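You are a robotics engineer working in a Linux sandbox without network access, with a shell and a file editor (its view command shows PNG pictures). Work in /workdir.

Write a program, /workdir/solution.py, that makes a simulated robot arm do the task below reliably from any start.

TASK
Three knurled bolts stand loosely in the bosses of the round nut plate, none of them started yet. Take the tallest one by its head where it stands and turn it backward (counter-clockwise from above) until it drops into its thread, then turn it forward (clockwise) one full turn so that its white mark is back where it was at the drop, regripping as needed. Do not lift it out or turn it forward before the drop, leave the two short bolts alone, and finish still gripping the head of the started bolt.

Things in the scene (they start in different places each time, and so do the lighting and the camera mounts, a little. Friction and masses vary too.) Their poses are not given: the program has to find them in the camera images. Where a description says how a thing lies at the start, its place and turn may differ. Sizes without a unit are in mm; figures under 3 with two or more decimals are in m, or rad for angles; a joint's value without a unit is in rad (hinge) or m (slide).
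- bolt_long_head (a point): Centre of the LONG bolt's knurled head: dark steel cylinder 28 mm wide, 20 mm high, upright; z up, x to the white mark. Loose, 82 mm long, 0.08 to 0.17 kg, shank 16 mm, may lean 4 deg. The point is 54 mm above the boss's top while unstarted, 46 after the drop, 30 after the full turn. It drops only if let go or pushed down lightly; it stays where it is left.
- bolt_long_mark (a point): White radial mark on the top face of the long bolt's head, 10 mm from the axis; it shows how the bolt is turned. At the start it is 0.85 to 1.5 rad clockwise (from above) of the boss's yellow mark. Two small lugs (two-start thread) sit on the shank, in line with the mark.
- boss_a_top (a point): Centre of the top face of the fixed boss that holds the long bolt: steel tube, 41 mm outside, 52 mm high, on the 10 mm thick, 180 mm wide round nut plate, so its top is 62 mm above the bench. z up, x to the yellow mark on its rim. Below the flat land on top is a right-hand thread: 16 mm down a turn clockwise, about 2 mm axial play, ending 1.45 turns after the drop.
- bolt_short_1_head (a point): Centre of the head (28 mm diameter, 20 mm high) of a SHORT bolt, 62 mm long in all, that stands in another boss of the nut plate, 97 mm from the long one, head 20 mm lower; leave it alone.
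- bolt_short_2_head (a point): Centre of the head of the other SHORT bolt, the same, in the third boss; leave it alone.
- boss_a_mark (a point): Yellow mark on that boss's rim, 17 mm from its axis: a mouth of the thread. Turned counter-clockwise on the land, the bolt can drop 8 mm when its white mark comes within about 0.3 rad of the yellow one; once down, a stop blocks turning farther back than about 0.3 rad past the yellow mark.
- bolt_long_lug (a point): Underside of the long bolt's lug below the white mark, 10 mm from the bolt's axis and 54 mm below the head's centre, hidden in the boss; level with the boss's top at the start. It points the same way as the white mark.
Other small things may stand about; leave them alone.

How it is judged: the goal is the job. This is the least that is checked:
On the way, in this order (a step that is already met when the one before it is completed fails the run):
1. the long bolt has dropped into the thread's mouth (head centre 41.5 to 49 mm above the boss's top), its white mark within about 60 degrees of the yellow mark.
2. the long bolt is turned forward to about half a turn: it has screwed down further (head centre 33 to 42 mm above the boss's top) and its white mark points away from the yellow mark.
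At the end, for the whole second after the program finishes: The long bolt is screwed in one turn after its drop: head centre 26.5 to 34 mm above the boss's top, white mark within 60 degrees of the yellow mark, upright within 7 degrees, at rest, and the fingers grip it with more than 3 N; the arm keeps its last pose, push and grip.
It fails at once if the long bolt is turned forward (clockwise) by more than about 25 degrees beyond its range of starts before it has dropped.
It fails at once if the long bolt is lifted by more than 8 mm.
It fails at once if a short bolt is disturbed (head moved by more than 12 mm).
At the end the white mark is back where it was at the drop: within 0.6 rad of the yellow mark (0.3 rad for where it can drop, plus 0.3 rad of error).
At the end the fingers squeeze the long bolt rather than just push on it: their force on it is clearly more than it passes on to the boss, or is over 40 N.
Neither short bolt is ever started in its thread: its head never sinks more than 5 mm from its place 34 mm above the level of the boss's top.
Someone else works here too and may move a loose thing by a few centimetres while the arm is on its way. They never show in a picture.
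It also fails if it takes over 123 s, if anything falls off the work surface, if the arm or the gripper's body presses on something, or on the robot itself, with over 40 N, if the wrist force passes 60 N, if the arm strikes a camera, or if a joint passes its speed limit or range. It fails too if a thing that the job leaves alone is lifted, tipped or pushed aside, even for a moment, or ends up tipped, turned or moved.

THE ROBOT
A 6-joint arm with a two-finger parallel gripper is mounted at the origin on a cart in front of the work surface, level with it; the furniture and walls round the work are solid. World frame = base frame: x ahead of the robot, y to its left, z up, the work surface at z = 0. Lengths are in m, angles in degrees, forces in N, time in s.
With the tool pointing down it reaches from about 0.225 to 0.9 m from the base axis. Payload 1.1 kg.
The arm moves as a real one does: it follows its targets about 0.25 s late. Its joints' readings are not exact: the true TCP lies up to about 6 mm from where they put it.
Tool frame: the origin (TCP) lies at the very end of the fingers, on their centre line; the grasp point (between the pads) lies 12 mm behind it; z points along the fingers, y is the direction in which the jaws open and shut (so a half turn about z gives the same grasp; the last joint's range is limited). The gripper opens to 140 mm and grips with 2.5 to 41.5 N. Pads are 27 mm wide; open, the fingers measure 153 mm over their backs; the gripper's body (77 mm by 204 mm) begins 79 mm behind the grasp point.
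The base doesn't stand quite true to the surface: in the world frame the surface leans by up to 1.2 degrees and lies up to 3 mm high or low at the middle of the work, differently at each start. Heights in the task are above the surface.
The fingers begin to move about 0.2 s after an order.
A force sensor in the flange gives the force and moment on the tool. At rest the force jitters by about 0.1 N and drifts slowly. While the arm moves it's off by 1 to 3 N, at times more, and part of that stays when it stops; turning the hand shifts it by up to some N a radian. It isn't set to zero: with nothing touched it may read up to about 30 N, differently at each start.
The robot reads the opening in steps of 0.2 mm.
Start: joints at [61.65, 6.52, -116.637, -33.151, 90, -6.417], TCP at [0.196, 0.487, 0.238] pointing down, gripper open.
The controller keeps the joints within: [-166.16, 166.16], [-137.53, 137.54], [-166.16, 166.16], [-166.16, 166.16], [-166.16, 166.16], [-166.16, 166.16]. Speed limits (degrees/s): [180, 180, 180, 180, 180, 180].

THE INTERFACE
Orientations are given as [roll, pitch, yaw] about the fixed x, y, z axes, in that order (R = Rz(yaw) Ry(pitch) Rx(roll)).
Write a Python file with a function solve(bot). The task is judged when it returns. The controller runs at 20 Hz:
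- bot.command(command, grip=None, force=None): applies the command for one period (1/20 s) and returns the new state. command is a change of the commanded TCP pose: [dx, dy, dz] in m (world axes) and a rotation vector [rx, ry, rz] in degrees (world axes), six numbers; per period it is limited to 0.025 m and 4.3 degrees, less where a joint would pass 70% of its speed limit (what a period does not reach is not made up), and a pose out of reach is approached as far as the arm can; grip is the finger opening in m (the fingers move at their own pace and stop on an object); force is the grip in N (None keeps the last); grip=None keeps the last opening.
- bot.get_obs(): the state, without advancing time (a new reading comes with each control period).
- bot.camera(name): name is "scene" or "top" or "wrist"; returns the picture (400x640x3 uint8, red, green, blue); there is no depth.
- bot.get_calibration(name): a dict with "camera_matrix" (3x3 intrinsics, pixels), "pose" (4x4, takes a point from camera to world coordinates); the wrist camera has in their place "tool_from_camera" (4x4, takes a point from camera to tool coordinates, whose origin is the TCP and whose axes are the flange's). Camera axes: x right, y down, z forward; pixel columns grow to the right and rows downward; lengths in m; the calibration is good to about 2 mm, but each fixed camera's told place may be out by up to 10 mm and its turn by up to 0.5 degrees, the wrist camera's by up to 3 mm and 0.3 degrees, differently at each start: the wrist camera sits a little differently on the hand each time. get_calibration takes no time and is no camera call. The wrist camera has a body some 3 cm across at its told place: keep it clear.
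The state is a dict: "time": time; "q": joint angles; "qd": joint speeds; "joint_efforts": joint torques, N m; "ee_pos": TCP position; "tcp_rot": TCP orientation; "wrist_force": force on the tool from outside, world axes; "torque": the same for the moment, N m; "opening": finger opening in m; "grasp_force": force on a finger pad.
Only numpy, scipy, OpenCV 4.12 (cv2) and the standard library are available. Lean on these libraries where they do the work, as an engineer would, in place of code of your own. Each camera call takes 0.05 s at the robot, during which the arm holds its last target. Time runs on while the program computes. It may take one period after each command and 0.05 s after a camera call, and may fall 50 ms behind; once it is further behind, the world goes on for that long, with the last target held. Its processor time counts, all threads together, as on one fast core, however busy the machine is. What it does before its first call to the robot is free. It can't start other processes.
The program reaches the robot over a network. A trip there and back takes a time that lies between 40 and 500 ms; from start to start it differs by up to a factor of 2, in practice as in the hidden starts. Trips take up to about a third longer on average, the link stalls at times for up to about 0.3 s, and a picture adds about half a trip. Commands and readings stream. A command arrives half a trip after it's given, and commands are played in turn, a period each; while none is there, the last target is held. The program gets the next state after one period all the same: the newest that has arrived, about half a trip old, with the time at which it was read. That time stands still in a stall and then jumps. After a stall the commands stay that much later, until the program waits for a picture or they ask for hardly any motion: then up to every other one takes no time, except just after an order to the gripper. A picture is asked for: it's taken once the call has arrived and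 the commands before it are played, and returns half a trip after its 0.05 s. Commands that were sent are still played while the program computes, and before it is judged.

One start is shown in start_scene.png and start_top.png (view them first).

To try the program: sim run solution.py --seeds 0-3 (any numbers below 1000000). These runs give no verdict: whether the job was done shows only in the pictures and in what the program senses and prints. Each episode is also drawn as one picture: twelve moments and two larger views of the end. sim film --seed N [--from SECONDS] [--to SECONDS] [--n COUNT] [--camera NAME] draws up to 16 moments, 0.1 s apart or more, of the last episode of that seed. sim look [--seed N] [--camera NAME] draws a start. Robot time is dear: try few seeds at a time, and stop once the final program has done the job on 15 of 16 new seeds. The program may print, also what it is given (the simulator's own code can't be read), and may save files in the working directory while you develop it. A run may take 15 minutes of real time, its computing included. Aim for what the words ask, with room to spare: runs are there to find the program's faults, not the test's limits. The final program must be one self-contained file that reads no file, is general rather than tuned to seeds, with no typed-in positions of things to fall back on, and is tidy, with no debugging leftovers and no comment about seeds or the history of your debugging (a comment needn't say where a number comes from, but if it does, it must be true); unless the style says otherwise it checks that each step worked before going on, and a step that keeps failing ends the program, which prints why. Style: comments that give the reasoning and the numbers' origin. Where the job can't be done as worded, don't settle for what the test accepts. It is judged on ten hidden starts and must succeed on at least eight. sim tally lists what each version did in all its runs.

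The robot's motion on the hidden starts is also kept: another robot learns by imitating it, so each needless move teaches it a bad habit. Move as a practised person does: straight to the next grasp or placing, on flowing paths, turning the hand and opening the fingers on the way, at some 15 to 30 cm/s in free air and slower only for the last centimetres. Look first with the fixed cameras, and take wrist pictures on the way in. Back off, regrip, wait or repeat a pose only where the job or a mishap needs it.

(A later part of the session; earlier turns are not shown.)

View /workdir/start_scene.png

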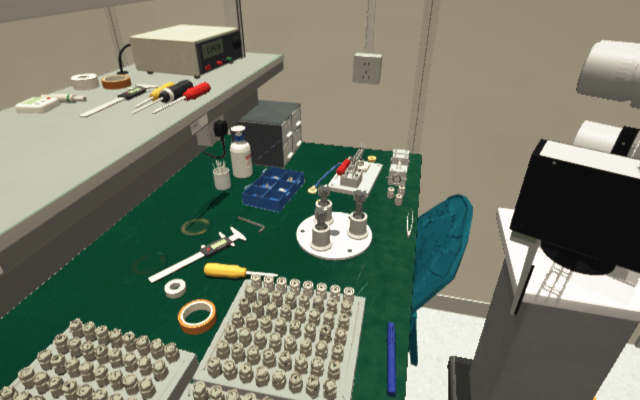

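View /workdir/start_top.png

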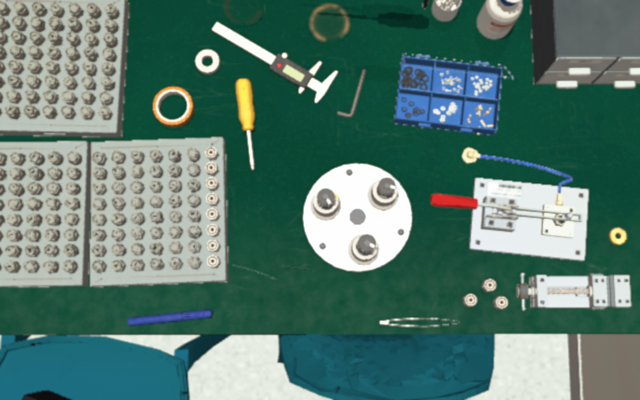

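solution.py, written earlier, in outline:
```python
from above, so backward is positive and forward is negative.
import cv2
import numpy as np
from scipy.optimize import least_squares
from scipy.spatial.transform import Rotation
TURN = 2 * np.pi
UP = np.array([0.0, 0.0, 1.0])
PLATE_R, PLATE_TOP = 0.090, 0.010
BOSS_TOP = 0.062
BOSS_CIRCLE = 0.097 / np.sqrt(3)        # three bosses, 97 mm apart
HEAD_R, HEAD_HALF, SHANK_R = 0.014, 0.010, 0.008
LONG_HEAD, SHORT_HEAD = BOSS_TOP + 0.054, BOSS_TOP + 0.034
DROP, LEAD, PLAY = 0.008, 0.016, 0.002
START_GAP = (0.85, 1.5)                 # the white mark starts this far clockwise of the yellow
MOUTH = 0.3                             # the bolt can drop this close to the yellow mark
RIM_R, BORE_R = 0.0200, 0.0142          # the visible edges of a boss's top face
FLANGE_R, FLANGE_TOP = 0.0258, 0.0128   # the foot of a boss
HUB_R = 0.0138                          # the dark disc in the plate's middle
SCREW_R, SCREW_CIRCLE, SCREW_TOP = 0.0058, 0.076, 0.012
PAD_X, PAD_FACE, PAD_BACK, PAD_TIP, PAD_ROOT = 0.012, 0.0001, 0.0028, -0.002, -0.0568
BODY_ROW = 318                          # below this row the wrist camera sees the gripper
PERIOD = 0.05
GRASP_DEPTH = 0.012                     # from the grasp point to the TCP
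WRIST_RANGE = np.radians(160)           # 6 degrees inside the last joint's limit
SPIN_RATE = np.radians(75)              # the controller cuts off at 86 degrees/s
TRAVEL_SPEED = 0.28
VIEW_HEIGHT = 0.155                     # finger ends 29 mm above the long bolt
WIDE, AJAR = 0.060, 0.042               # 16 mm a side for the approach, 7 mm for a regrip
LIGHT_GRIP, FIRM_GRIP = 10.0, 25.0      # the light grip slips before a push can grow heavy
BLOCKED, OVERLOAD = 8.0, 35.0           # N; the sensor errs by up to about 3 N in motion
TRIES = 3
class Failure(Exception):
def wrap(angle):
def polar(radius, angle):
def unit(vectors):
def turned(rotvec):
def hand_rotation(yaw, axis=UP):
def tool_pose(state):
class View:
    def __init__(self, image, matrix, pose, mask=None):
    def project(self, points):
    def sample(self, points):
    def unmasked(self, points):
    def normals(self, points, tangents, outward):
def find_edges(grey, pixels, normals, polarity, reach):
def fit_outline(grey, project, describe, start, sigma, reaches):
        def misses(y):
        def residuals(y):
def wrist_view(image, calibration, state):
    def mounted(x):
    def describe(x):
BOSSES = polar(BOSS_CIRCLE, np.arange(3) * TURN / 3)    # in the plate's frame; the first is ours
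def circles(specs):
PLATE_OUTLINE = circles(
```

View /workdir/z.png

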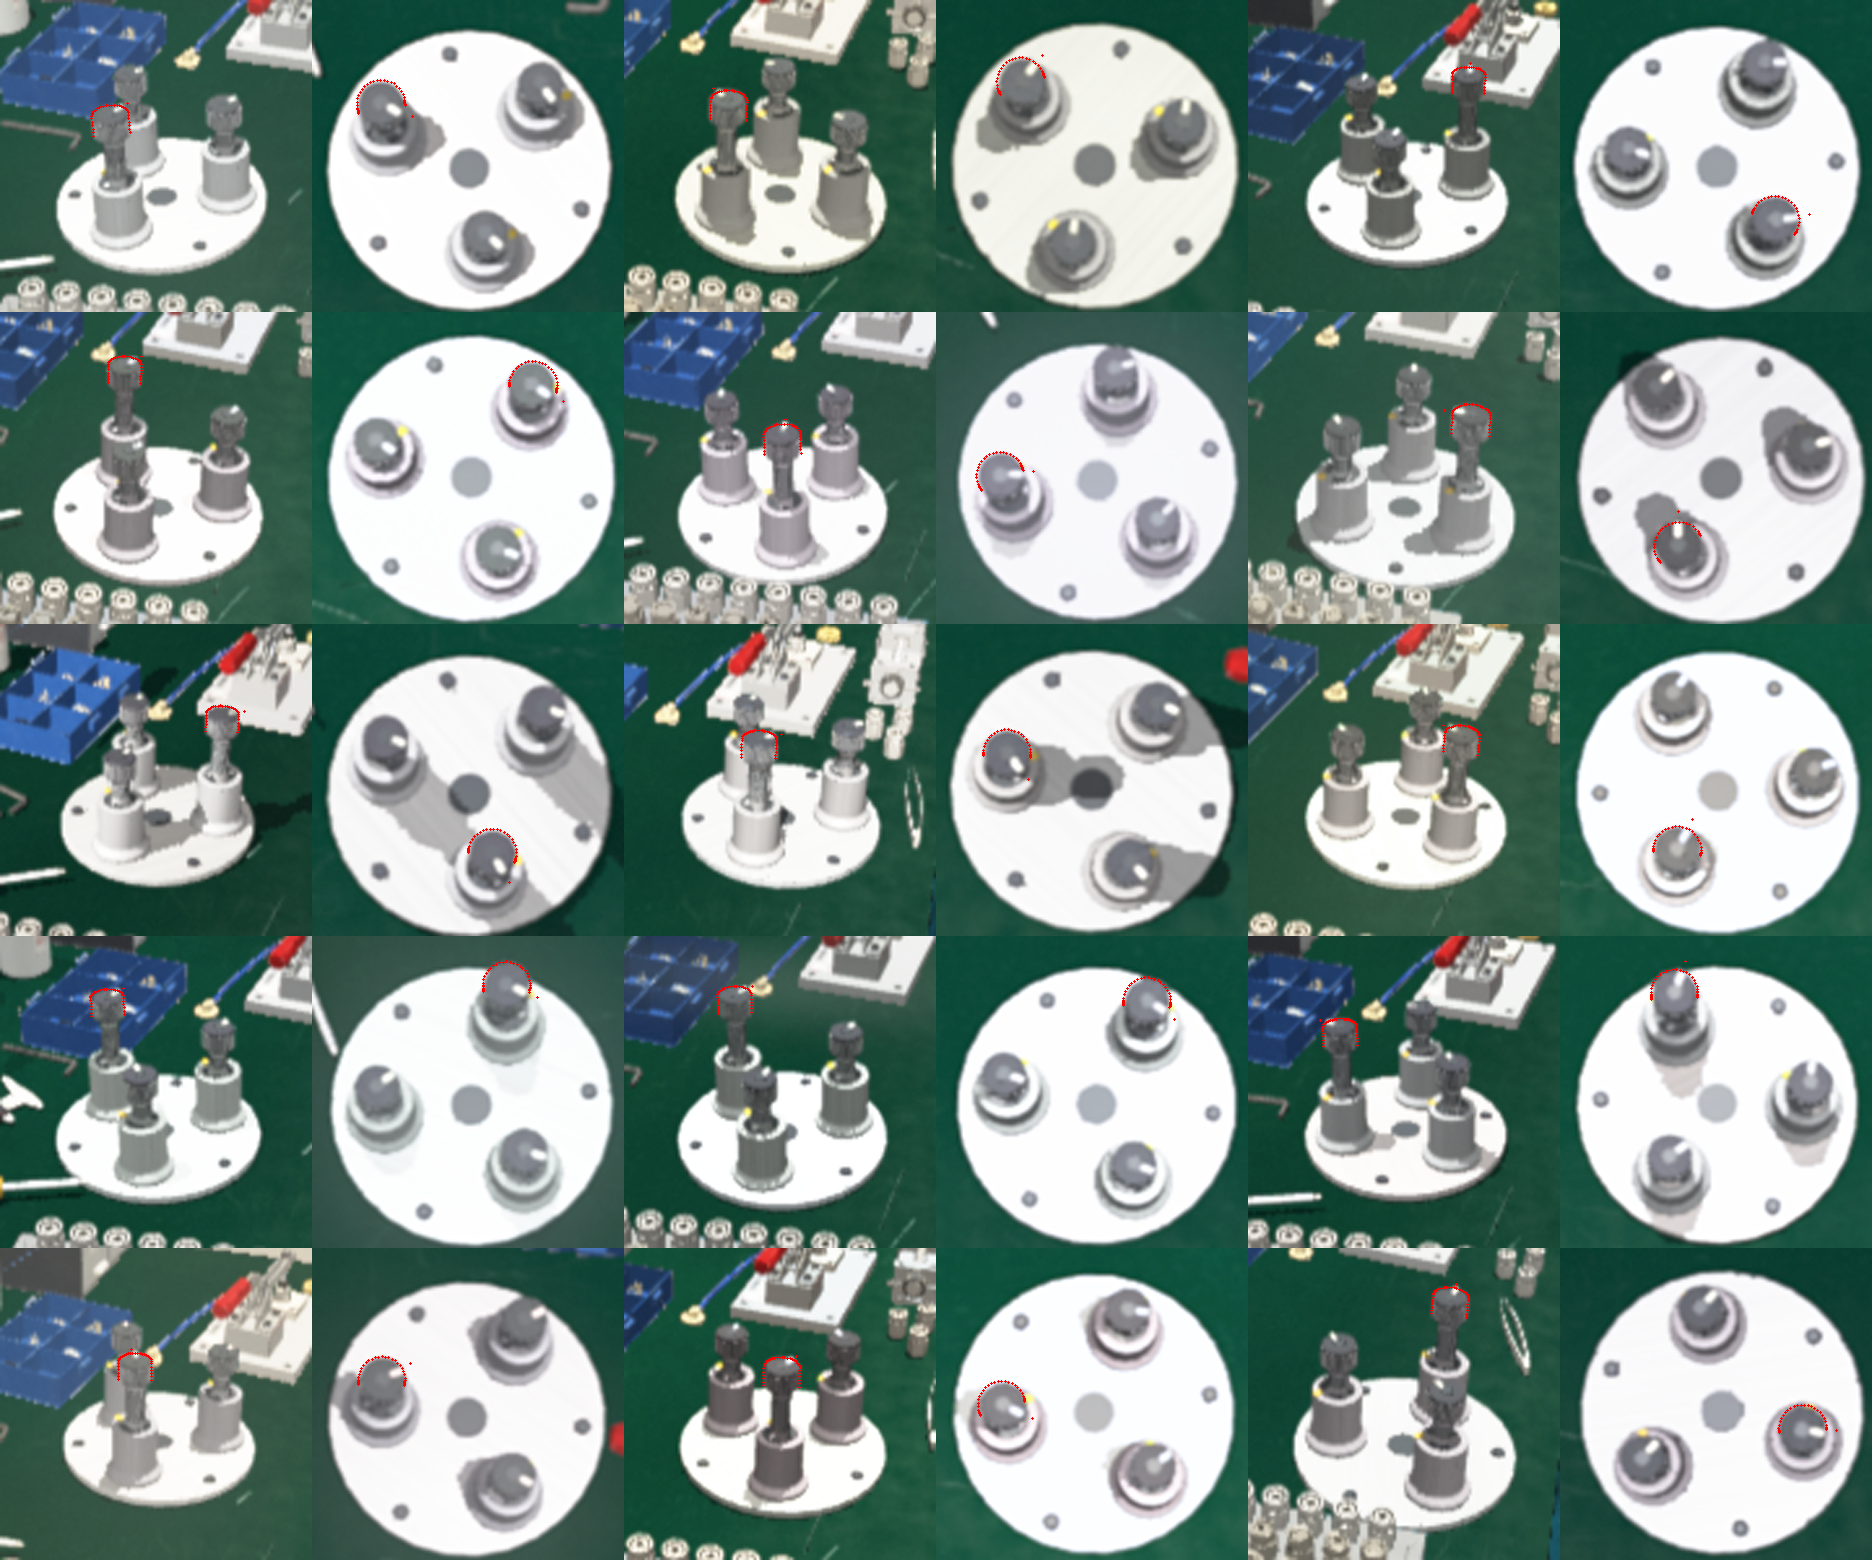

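```bash
cd /workdir; cat > t5.py <<'E'
from solution import *
import pickle,glob,time
np.set_printoptions(precision=2,suppress=True,linewidth=160)
for f in sorted(glob.glob('d/p*')):
    D=pickle.load(open(f,'rb')); V=[View(D[n],D[n+'_c']['camera_matrix'],D[n+'_c']['pose']) for n in('top','scene')]
    p0,w=survey(*V)
    for im,o in D['w']:
        t=time.time();view=wrist_view(im,D['wrist_c'],o)
        p=fit_plate(view,Plate([*find_disc(view,p0.pose,.07),0,0,0,p0.pose[5]]),heads_at(LONG_HEAD),(7,5,3,2,1.5))
        h,s=fit_head(view,p,LONG_HEAD,.002,.0005); h2,s2=fit_head(view,p,LONG_HEAD-.004,.0005,.005)
        print(p.on_axis(BOSS_TOP)*1e3,np.degrees(p.pose[3:]),tallness(view,p),(h-BOSSES[0])*1e3,round(s,2),(h2-BOSSES[0])*1e3,white_mark(view,p,h),yellow_mark(view,p,heads_at(LONG_HEAD)),round(time.time()-t,2))
E
python3 t5.py
cat > wrap.py <<'E'

_solve = solve
def solve(bot):
    import pickle, uuid
    np.set_printoptions(precision=4, suppress=True)
    L = {'log': [], 'pics': [], 'cal': {n: bot.get_calibration(n) for n in ('top', 'scene', 'wrist')}}
    class B:
        get_obs = staticmethod(bot.get_obs); get_calibration = staticmethod(bot.get_calibration)
        def command(s, c, **k):
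            o = bot.command(c, **k); L['log'].append((list(c), k, o)); return o
        def camera(s, n):
            im = bot.camera(n); L['pics'].append((n, im, bot.get_obs(), len(L['log']))); return im
    try:
        _solve(B())
        n = len(L['log']); L['end'] = n
        for _ in range(20): B().command([0] * 6)
        B().camera('scene')
    finally:
        f = 'd/r_%s.pkl' % uuid.uuid4().hex[:6]; print(f); pickle.dump(L, open(f, 'wb'))
E
cat solution.py wrap.py > dev.py; sim run dev.py --seeds 0
```

```text
[632.74 177.98  69.53] [ 0.65 -0.09 70.1 ] [ 0.23  0.   -0.21] [  0.22   0.25 115.99] 0.91 [ -0.13   0.14 114.87] 3.0321865775265895 None 0.09
[632.72 178.09  68.6 ] [ 0.66 -0.03 70.06] [0.33 0.   0.  ] [  0.26   0.06 115.99] 0.88 [ -0.07  -0.06 115.2 ] 3.004620279835297 None 0.09
[632.81 178.32  68.99] [ 0.8  -0.21 70.05] [ 0.48  0.   -0.73] [  0.44  -0.81 115.98] 0.97 [  0.04   0.05 113.69] 2.8672151649970625 4.4534062986014975 0.1
[632.86 178.24  68.64] [ 0.64 -0.39 70.09] [ 0.44 -0.63 -0.53] [ -0.46  -0.63 116.  ] 1.0 [  0.16  -0.32 114.  ] 2.901999975534675 4.481217868917771 0.1
[551.32 162.89  65.13] [-0.08  0.68 46.22] [ 0.4   0.   -0.03] [  0.58   0.47 115.98] 1.0 [  0.07  -0.12 113.8 ] 4.76859276363535 6.15710070331035 0.11
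[551.24 163.27  64.93] [-0.06  0.72 46.22] [0.38 0.   0.  ] [  0.54   0.56 115.98] 1.0 [  0.01  -0.06 114.16] 4.758825198010971 6.16216508212749 0.1
[550.85 163.33  64.88] [ 0.01  0.78 46.13] [ 0.32  0.   -0.75] [  0.43  -0.11 115.99] 0.91 [  0.02   0.15 114.32] 4.805220097604382 6.189275640943492 0.1
[551.01 163.94  64.42] [-0.07  0.68 46.16] [ 0.52 -0.68 -0.52] [ -0.22  -0.54 116.  ] 0.94 [  0.19  -0.16 115.5 ] 4.955931293858085 None 0.1
seed 0: ran (24.63 s, 0.3 s of it while the program computed)
  peaks (forces smoothed over 0.04 s; joint_speed as a share of its limit): {'wrist_N': 1.41, 'joint_speed': 0.41}
  printed:
    [ 0.615   0.1292  0.0134  0.0166 -0.0003  1.2197] 3.0933331998675455
    [0.6329 0.1781 0.0689] [ 0.6158 -0.0686 70.1025] [170.1823 254.6076]
    drop [ 0.054  -2.2148 -1.1534]
    inspect [0.6328 0.178  0.0687] [ 0.5636 -0.1066 70.0216] [  0.1605  -0.1303 108.3308] 0.10799999999999998 1.0 252.97410336409575
    inspect [0.633  0.1781 0.0685] [ 0.5911 -0.2437 70.11  ] [-0.1574 -0.1788 96.7114] 0.09580149900615202 0.8787878787878788 337.32508416533386
    inspect [0.6329 0.1779 0.069 ] [ 0.5354 -0.2676 70.052 ] [-0.0709 -0.0635 91.4834] 0.09199999999999998 1.0 259.80865480217807
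    d/r_8f03f7.pkl
seed 0 drawn, picture: /workdir/pics/film_19_0.png
1 run
```

View /workdir/pics/film_19_0.png

```bash
cd /workdir; cat > show.py <<'E'
import pickle,sys,numpy as np,cv2
np.set_printoptions(precision=2,suppress=True,linewidth=170)
L=pickle.load(open(sys.argv[1],'rb'))
for i,(c,k,o) in enumerate(L['log']):
    if i%4==0 or k: print(i,round(o['time'],2),'c',np.round(np.r_[np.array(c[:3])*1e3,c[5]],1),np.array(o['ee_pos'])*1e3,round(o['q'][5],1),o['wrist_force'],round(o['torque'][2],3),round(o['opening']*1e3,1),round(o['grasp_force'],1),k or '')
print([(p[0],p[2]['time'],p[3]) for p in L['pics']])
cv2.imwrite('z.png',cv2.hconcat([cv2.resize(p[1][140:340,250:400,::-1],None,fx=3.2,fy=3.2,interpolation=cv2.INTER_CUBIC) for p in L['pics'] if p[0]=='wrist']))
E
python3 show.py d/r_8f03f7.pkl
```

View /workdir/z.png

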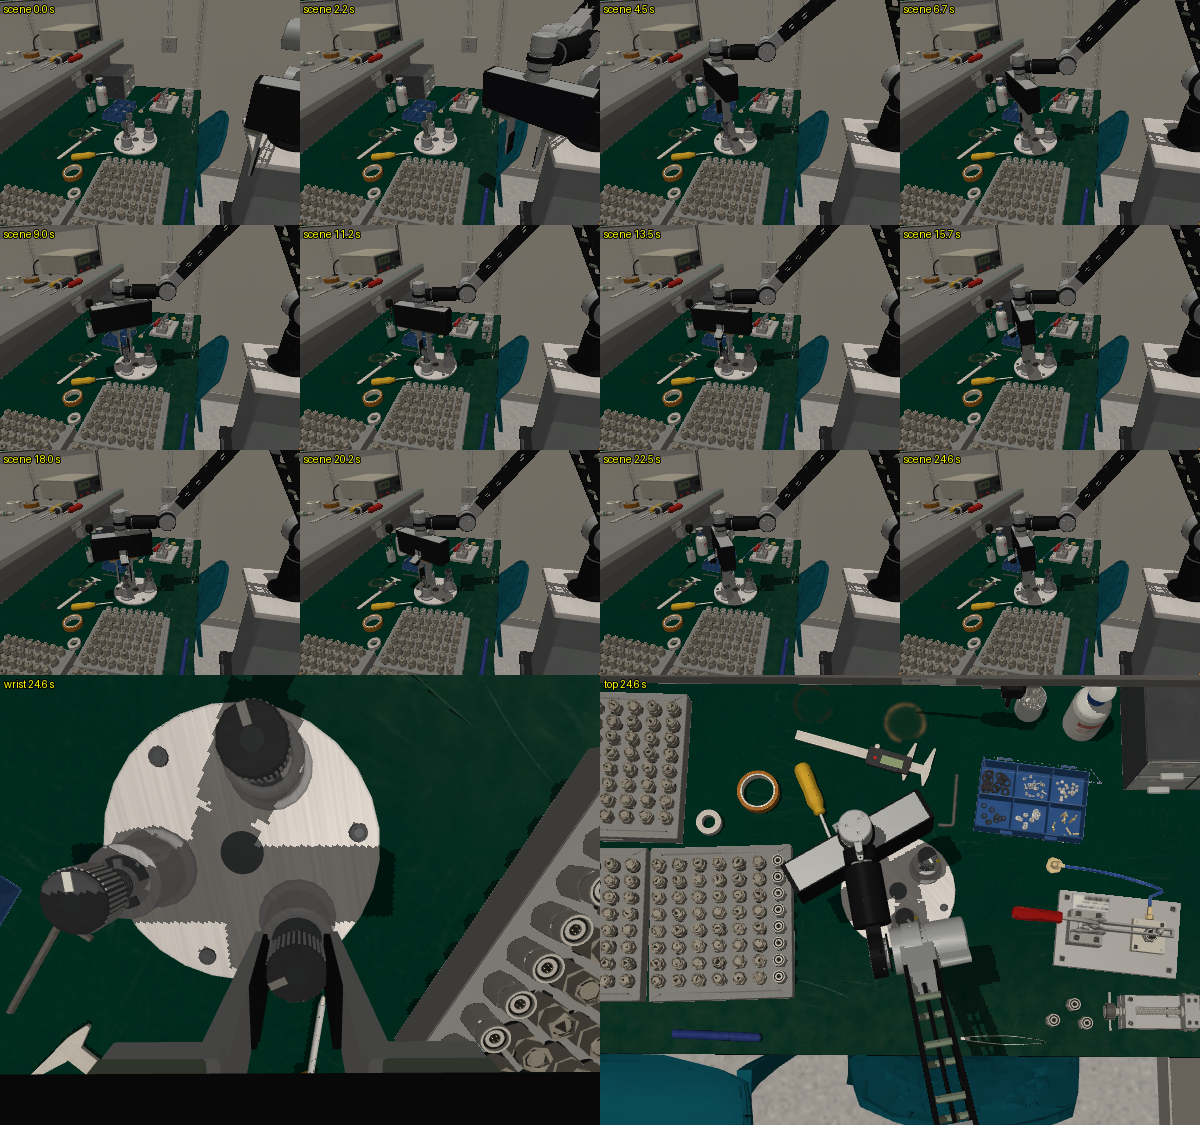

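```text
0 0.93 c [ 0.1 -0.1 -0.  -0. ] [195.71 486.31 237.37] -6.4 [ 2.2   4.1  -6.94] -0.044 139.6 0.0 {'grip': 0.06}
4 1.13 c [ 3.9 -2.7 -0.7 -0.2] [195.72 486.31 237.37] -6.4 [ 2.31  4.09 -6.74] -0.042 139.6 0.0 
8 1.33 c [10.  -7.  -1.9 -0.6] [195.72 486.31 237.38] -6.4 [ 2.2   4.07 -6.74] -0.042 139.6 0.0 
12 1.53 c [11.2 -7.9 -2.1 -0.7] [199.21 484.72 237.3 ] -6.7 [ 1.11  4.81 -6.78] -0.044 112.5 0.0 
16 1.73 c [11.2 -7.9 -2.1 -0.7] [218.51 471.71 234.1 ] -8.1 [ 2.26  5.12 -6.84] -0.047 69.3 0.0 
20 1.93 c [11.2 -7.9 -2.1 -0.7] [254.77 447.05 227.61] -10.6 [ 2.97  4.51 -6.39] -0.044 60.1 0.0 
24 2.13 c [11.2 -7.9 -2.1 -0.7] [297.82 417.5  220.48] -13.8 [ 2.07  4.45 -6.29] -0.05 60.1 0.0 
28 2.33 c [11.2 -7.9 -2.1 -0.7] [342.14 386.36 211.93] -16.9 [ 3.14  5.49 -6.65] -0.041 60.1 0.0 
32 2.53 c [11.2 -7.9 -2.1 -0.7] [386.15 354.5  202.66] -19.9 [ 0.81  3.79 -6.44] -0.042 60.1 0.0 
36 2.73 c [11.2 -7.9 -2.1 -0.7] [430.97 323.17 194.35] -22.6 [ 3.87  4.55 -8.12] -0.047 60.1 0.0 
40 2.93 c [10.8 -7.5 -2.  -0.7] [475.8  291.77 185.99] -24.9 [ 3.72  4.43 -6.59] -0.051 60.1 0.0 
44 3.13 c [ 5.6 -3.9 -1.1 -0.4] [520.69 260.35 177.62] -26.7 [ 3.4   3.59 -6.86] -0.04 60.1 0.0 
48 3.33 c [ 0.5 -0.3 -0.1 -0. ] [565.89 229.19 169.62] -28.1 [ 4.35  2.94 -7.37] -0.051 60.1 0.0 
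52 3.53 c [0. 0. 0. 0.] [604.66 201.34 161.89] -29.1 [ 5.1   3.32 -7.98] -0.04 60.1 0.0 
56 3.73 c [0. 0. 0. 0.] [625.92 186.12 157.59] -29.5 [ 4.52  3.12 -7.08] -0.051 60.1 0.0 
60 3.93 c [0. 0. 0. 0.] [632.35 182.11 156.72] -29.6 [ 3.84  3.48 -7.22] -0.049 60.1 0.0 
64 4.68 c [-0.1 -0.1 -0.6 -0. ] [634.57 180.51 156.1 ] -29.6 [ 3.93  3.27 -6.65] -0.054 60.1 0.0 
68 4.88 c [-0.2 -0.4 -3.7 -0. ] [634.59 180.48 156.08] -29.6 [ 4.06  3.43 -6.9 ] -0.052 60.1 0.0 
72 5.08 c [-0.1 -0.2 -5.  -0. ] [634.57 180.43 155.81] -29.6 [ 4.17  3.29 -6.79] -0.052 60.1 0.0 
76 5.28 c [-0. -0. -2. -0.] [635.01 179.93 151.78] -29.7 [ 4.71  2.91 -6.51] -0.053 60.1 0.0 
80 5.48 c [-0. -0. -0. -0.] [633.73 178.51 136.92] -29.9 [ 4.25  2.73 -6.47] -0.056 60.1 0.0 
84 5.68 c [0. 0. 0. 0.] [632.91 177.67 120.75] -30.0 [ 4.76  3.2  -6.26] -0.051 60.1 0.0 
88 5.88 c [0. 0. 0. 0.] [632.94 177.55 113.42] -30.0 [ 4.62  2.95 -6.33] -0.053 60.1 0.0 
91 6.03 c [0. 0. 0. 0.] [633.11 177.58 112.02] -30.0 [ 4.52  3.22 -6.52] -0.057 60.1 0.0 {'grip': 0.0, 'force': 10.0}
92 6.08 c [0. 0. 0. 0.] [633.12 177.58 111.8 ] -30.0 [ 4.49  3.45 -6.75] -0.058 60.1 0.0 
96 6.28 c [0. 0. 0. 0.] [633.07 177.56 111.25] -30.0 [ 4.21  3.24 -6.8 ] -0.051 60.1 0.0 
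100 6.48 c [0. 0. 0. 0.] [633.02 177.54 111.01] -30.0 [ 4.48  3.31 -6.58] -0.061 59.7 0.0 
104 6.68 c [0. 0. 0. 0.] [633.   177.56 110.93] -30.0 [ 5.08  3.22 -6.99] -0.053 26.7 10.0 
108 6.88 c [0.  0.  0.  1.8] [633.01 177.55 110.91] -30.0 [ 4.57  3.26 -6.72] -0.048 26.7 10.0 
112 7.08 c [0.  0.  0.  3.7] [633.01 177.56 110.91] -30.1 [ 4.85  3.23 -6.76] -0.059 26.7 10.0 
116 7.28 c [0.  0.  0.  3.7] [633.01 177.57 110.91] -31.6 [ 4.67  3.3  -6.59] -0.07 26.7 10.0 
120 7.48 c [0.  0.  0.  3.7] [633.01 177.56 110.91] -39.6 [ 3.85  4.01 -6.46] -0.06 26.7 10.0 
124 7.68 c [0.  0.  0.  3.7] [633.01 177.56 110.91] -52.3 [ 1.81  4.04 -6.19] -0.057 26.7 10.0 
128 7.88 c [0.  0.  0.  3.6] [633.01 177.57 110.91] -66.5 [ 1.3   4.64 -5.67] -0.054 26.7 10.0 
132 8.08 c [0. 0. 0. 1.] [633.   177.57 110.9 ] -81.1 [ 0.11  4.64 -6.31] -0.05 26.7 10.0 
136 8.28 c [ 0.  0. -0.  0.] [632.79 177.52 110.71] -95.7 [-1.22  3.64 -7.24] -0.038 26.7 10.0 
140 8.48 c [ 0.   0.  -0.5  0. ] [632.54 177.49 110.28] -107.5 [-2.    2.98 -7.38] -0.028 26.7 10.0 
144 8.68 c [ 0.   0.  -0.9  0. ] [632.53 177.5  110.26] -112.7 [-2.46  2.8  -8.09] -0.033 26.7 10.0 
148 8.88 c [ 0.   0.  -0.5  0. ] [632.66 177.5  110.01] -114.1 [-2.64  2.81 -7.98] -0.028 26.7 10.0 
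152 9.08 c [ 0.  0. -0.  0.] [632.93 177.55 108.31] -114.4 [-3.21  2.28 -7.61] -0.031 26.7 10.0 
156 9.28 c [0. 0. 0. 0.] [632.9  177.55 105.53] -114.5 [-2.57  2.59 -7.5 ] -0.029 26.7 10.0 
157 9.88 c [0. 0. 0. 0.] [633.04 177.52 103.46] -114.5 [-2.55  2.28 -7.9 ] -0.029 26.7 10.0 {'grip': 0.0, 'force': 25.0}
160 10.03 c [ 0.   0.  -0.  -1.1] [633.04 177.52 103.44] -114.5 [-2.56  2.39 -7.77] -0.026 26.7 10.0 
164 10.23 c [ 0.   0.  -0.2 -3.6] [633.04 177.52 103.42] -114.5 [-2.61  2.34 -7.6 ] -0.029 26.5 25.0 
168 10.43 c [ 0.   0.  -0.2 -3.7] [633.03 177.51 103.38] -113.7 [-2.37  2.58 -7.69] -0.027 26.5 25.0 
172 10.63 c [ 0.   0.  -0.2 -3.7] [633.11 177.53 103.16] -107.5 [-1.46  2.15 -7.5 ] -0.029 26.5 25.0 
176 10.83 c [ 0.   0.  -0.2 -3.7] [633.04 177.52 102.57] -95.5 [-1.5   3.32 -8.  ] -0.03 26.5 25.0 
180 11.03 c [ 0.   0.  -0.2 -3.7] [633.06 177.52 101.95] -81.3 [ 0.17  3.57 -7.36] -0.037 26.5 25.0 
184 11.23 c [ 0.   0.  -0.2 -3.7] [633.03 177.52 101.26] -66.6 [ 1.    4.96 -7.5 ] -0.04 26.5 25.0 
188 11.43 c [ 0.   0.  -0.2 -3.7] [633.09 177.52 100.66] -51.8 [ 2.94  3.68 -8.62] -0.045 26.5 25.0 
192 11.63 c [ 0.   0.  -0.2 -3.7] [633.08 177.52  99.98] -37.0 [ 3.72  2.9  -6.56] -0.046 26.5 25.0 
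196 11.82 c [ 0.   0.  -0.2 -3.7] [633.07 177.52  99.34] -22.8 [ 4.13  2.31 -7.39] -0.057 26.5 25.0 
200 12.03 c [ 0.   0.  -0.2 -3.7] [633.1  177.53  98.68] -7.3 [ 5.64  0.97 -8.22] -0.059 26.5 25.0 
204 12.23 c [ 0.   0.  -0.2 -3.7] [633.07 177.52  97.98] 7.5 [ 6.2   0.47 -7.2 ] -0.058 26.5 25.0 
208 12.43 c [ 0.   0.  -0.2 -3.7] [633.1  177.53  97.36] 22.4 [ 6.23 -0.59 -7.47] -0.061 26.5 25.0 
212 12.63 c [ 0.   0.  -0.2 -3.7] [633.09 177.52  96.68] 37.2 [ 5.6  -1.98 -7.09] -0.064 26.5 25.0 
216 12.83 c [ 0.   0.  -0.2 -3.7] [633.05 177.51  95.98] 52.0 [ 5.08 -3.67 -7.2 ] -0.068 26.5 25.0 
220 13.03 c [ 0.   0.  -0.2 -3.7] [633.1  177.52  95.37] 66.9 [ 5.05 -4.96 -7.36] -0.069 26.5 25.0 
224 13.23 c [ 0.   0.  -0.2 -3.7] [633.08 177.53  94.68] 81.7 [ 3.83 -5.36 -8.04] -0.06 26.5 25.0 
228 13.43 c [ 0.   0.  -0.2 -3.7] [633.1  177.52  94.05] 96.5 [ 2.05 -5.61 -7.26] -0.055 26.5 25.0 
232 13.63 c [ 0.   0.  -0.2 -3.6] [633.12 177.53  93.4 ] 111.4 [ 0.75 -6.32 -8.29] -0.048 26.5 25.0 
236 13.83 c [ 0.   0.  -0.  -1.1] [633.1  177.52  92.72] 126.2 [-0.93 -6.63 -7.69] -0.044 26.5 25.0 
240 14.03 c [0. 0. 0. 0.] [633.18 177.56  92.14] 141.0 [-1.91 -4.85 -7.25] -0.041 26.5 25.0 
244 14.23 c [0. 0. 0. 0.] [633.16 177.55  91.58] 153.0 [-2.64 -4.64 -7.61] -0.044 26.5 25.0 
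248 14.43 c [0. 0. 0. 0.] [633.19 177.56  91.38] 158.2 [-2.55 -4.55 -8.06] -0.033 26.5 25.0 
252 14.62 c [0. 0. 0. 0.] [633.16 177.55  91.3 ] 159.6 [-2.69 -4.57 -7.74] -0.029 26.5 25.0 
255 14.78 c [0. 0. 0. 0.] [633.14 177.55  91.27] 159.9 [-2.68 -4.21 -7.55] -0.035 26.5 25.0 {'grip': 0.042}
256 14.83 c [0. 0. 0. 0.] [633.13 177.54  91.27] 159.9 [-2.82 -4.32 -7.66] -0.029 26.5 25.0 
260 15.03 c [0. 0. 0. 0.] [633.12 177.54  91.25] 160.0 [-2.53 -4.4  -7.49] -0.032 26.5 25.0 
264 15.22 c [0. 0. 0. 0.] [633.12 177.54  91.24] 160.0 [-2.66 -4.27 -7.23] -0.032 26.5 25.0 
268 15.97 c [0.  0.  0.  1.1] [633.12 177.72  91.29] 160.0 [-2.82 -4.19 -6.71] -0.035 42.0 0.0 
272 16.18 c [0.  0.  0.  3.6] [633.1  177.79  91.28] 160.0 [-2.75 -4.41 -6.62] -0.035 42.0 0.0 
276 16.38 c [0.  0.  0.  3.7] [633.1  177.79  91.29] 159.3 [-3.1  -4.87 -6.72] -0.043 42.0 0.0 
280 16.57 c [0.  0.  0.  3.7] [633.1  177.79  91.29] 153.0 [-2.53 -5.06 -6.66] -0.036 42.0 0.0 
284 16.77 c [0.  0.  0.  3.7] [633.1  177.79  91.29] 141.5 [-1.79 -5.62 -6.57] -0.036 42.0 0.0 
288 16.97 c [0.  0.  0.  3.7] [633.1  177.79  91.29] 127.4 [-0.67 -6.51 -6.44] -0.049 42.0 0.0 
292 17.18 c [0.  0.  0.  1.9] [633.1  177.79  91.29] 112.0 [ 1.04 -6.03 -6.23] -0.045 42.0 0.0 
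296 17.38 c [0. 0. 0. 0.] [633.1  177.79  91.29] 97.2 [ 2.37 -6.39 -7.27] -0.051 42.0 0.0 
300 17.57 c [0. 0. 0. 0.] [633.1  177.79  91.29] 83.9 [ 3.28 -5.   -7.35] -0.048 42.0 0.0 
304 17.77 c [0. 0. 0. 0.] [633.1  177.79  91.29] 77.1 [ 3.97 -4.91 -6.72] -0.056 42.0 0.0 
308 17.98 c [0. 0. 0. 0.] [633.1  177.79  91.29] 75.1 [ 4.24 -4.96 -6.28] -0.06 42.0 0.0 
312 18.18 c [0. 0. 0. 0.] [633.09 177.81  91.29] 74.6 [ 4.75 -5.04 -6.61] -0.053 42.0 0.0 
313 18.23 c [0. 0. 0. 0.] [633.1  177.82  91.29] 74.6 [ 4.49 -5.34 -6.46] -0.06 42.0 0.0 {'grip': 0.0, 'force': 25.0}
316 18.37 c [0. 0. 0. 0.] [633.1  177.81  91.29] 74.5 [ 4.44 -5.28 -6.45] -0.06 42.0 0.0 
320 18.57 c [0. 0. 0. 0.] [633.09 177.84  91.29] 74.5 [ 4.52 -5.25 -6.2 ] -0.055 42.0 0.0 
324 18.77 c [0. 0. 0. 0.] [632.97 177.84  91.08] 74.5 [ 4.72 -4.93 -6.22] -0.058 26.8 0.7 
328 18.98 c [ 0.   0.  -0.  -1.1] [632.89 177.82  91.03] 74.5 [ 4.06 -5.26 -6.11] -0.062 26.5 25.0 
332 19.18 c [ 0.   0.  -0.2 -3.6] [632.88 177.82  91.03] 74.5 [ 4.26 -5.   -6.08] -0.059 26.5 25.0 
336 19.38 c [ 0.   0.  -0.2 -3.7] [632.9  177.82  91.04] 75.2 [ 4.23 -5.27 -6.99] -0.051 26.5 25.0 
340 19.57 c [ 0.   0.  -0.2 -3.7] [632.83 177.81  90.75] 81.5 [ 4.69 -5.31 -6.59] -0.051 26.5 25.0 
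344 19.77 c [ 0.   0.  -0.2 -3.7] [632.71 177.79  90.17] 93.5 [ 3.43 -5.73 -6.35] -0.047 26.5 25.0 
348 19.98 c [ 0.   0.  -0.2 -3.7] [632.75 177.8   89.56] 107.7 [ 2.27 -6.66 -6.67] -0.047 26.5 25.0 
352 20.18 c [ 0.   0.  -0.1 -1.9] [632.81 177.8   88.96] 122.5 [ 0.95 -6.56 -5.9 ] -0.032 26.5 25.0 
356 20.38 c [0. 0. 0. 0.] [632.78 177.79  88.25] 137.3 [ 0.15 -5.84 -6.62] -0.028 26.5 25.0 
360 20.57 c [0. 0. 0. 0.] [632.83 177.79  87.72] 150.6 [-1.24 -5.14 -6.33] -0.032 26.5 25.0 
364 20.77 c [0. 0. 0. 0.] [632.78 177.78  87.35] 157.4 [-2.2  -4.86 -6.36] -0.028 26.5 25.0 
368 20.98 c [0. 0. 0. 0.] [632.82 177.78  87.27] 159.4 [-2.07 -4.68 -6.87] -0.033 26.5 25.0 
372 21.18 c [0. 0. 0. 0.] [632.84 177.79  87.25] 159.9 [-2.47 -4.58 -6.57] -0.029 26.5 25.0 
376 21.91 c [0. 0. 0. 0.] [632.9  177.79  87.27] 160.0 [-2.58 -4.19 -6.9 ] -0.032 26.5 25.0 
380 22.11 c [0. 0. 0. 0.] [632.9  177.79  87.27] 160.0 [-2.57 -4.16 -7.04] -0.036 26.5 25.0 
384 22.31 c [0. 0. 0. 0.] [632.91 177.79  87.28] 160.0 [-2.68 -4.17 -7.08] -0.034 26.5 25.0 
388 22.51 c [0. 0. 0. 0.] [632.91 177.79  87.28] 160.0 [-2.69 -3.96 -6.94] -0.032 26.5 25.0 
392 22.71 c [0. 0. 0. 0.] [632.91 177.79  87.27] 160.0 [-2.45 -3.99 -6.99] -0.03 26.5 25.0 
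[('top', 0.3333, 0), ('scene', 0.8083, 0), ('wrist', 4.4667, 62), ('wrist', 9.775, 157), ('wrist', 15.7667, 266), ('wrist', 21.6583, 373), ('scene', 23.1917, 393)]
```

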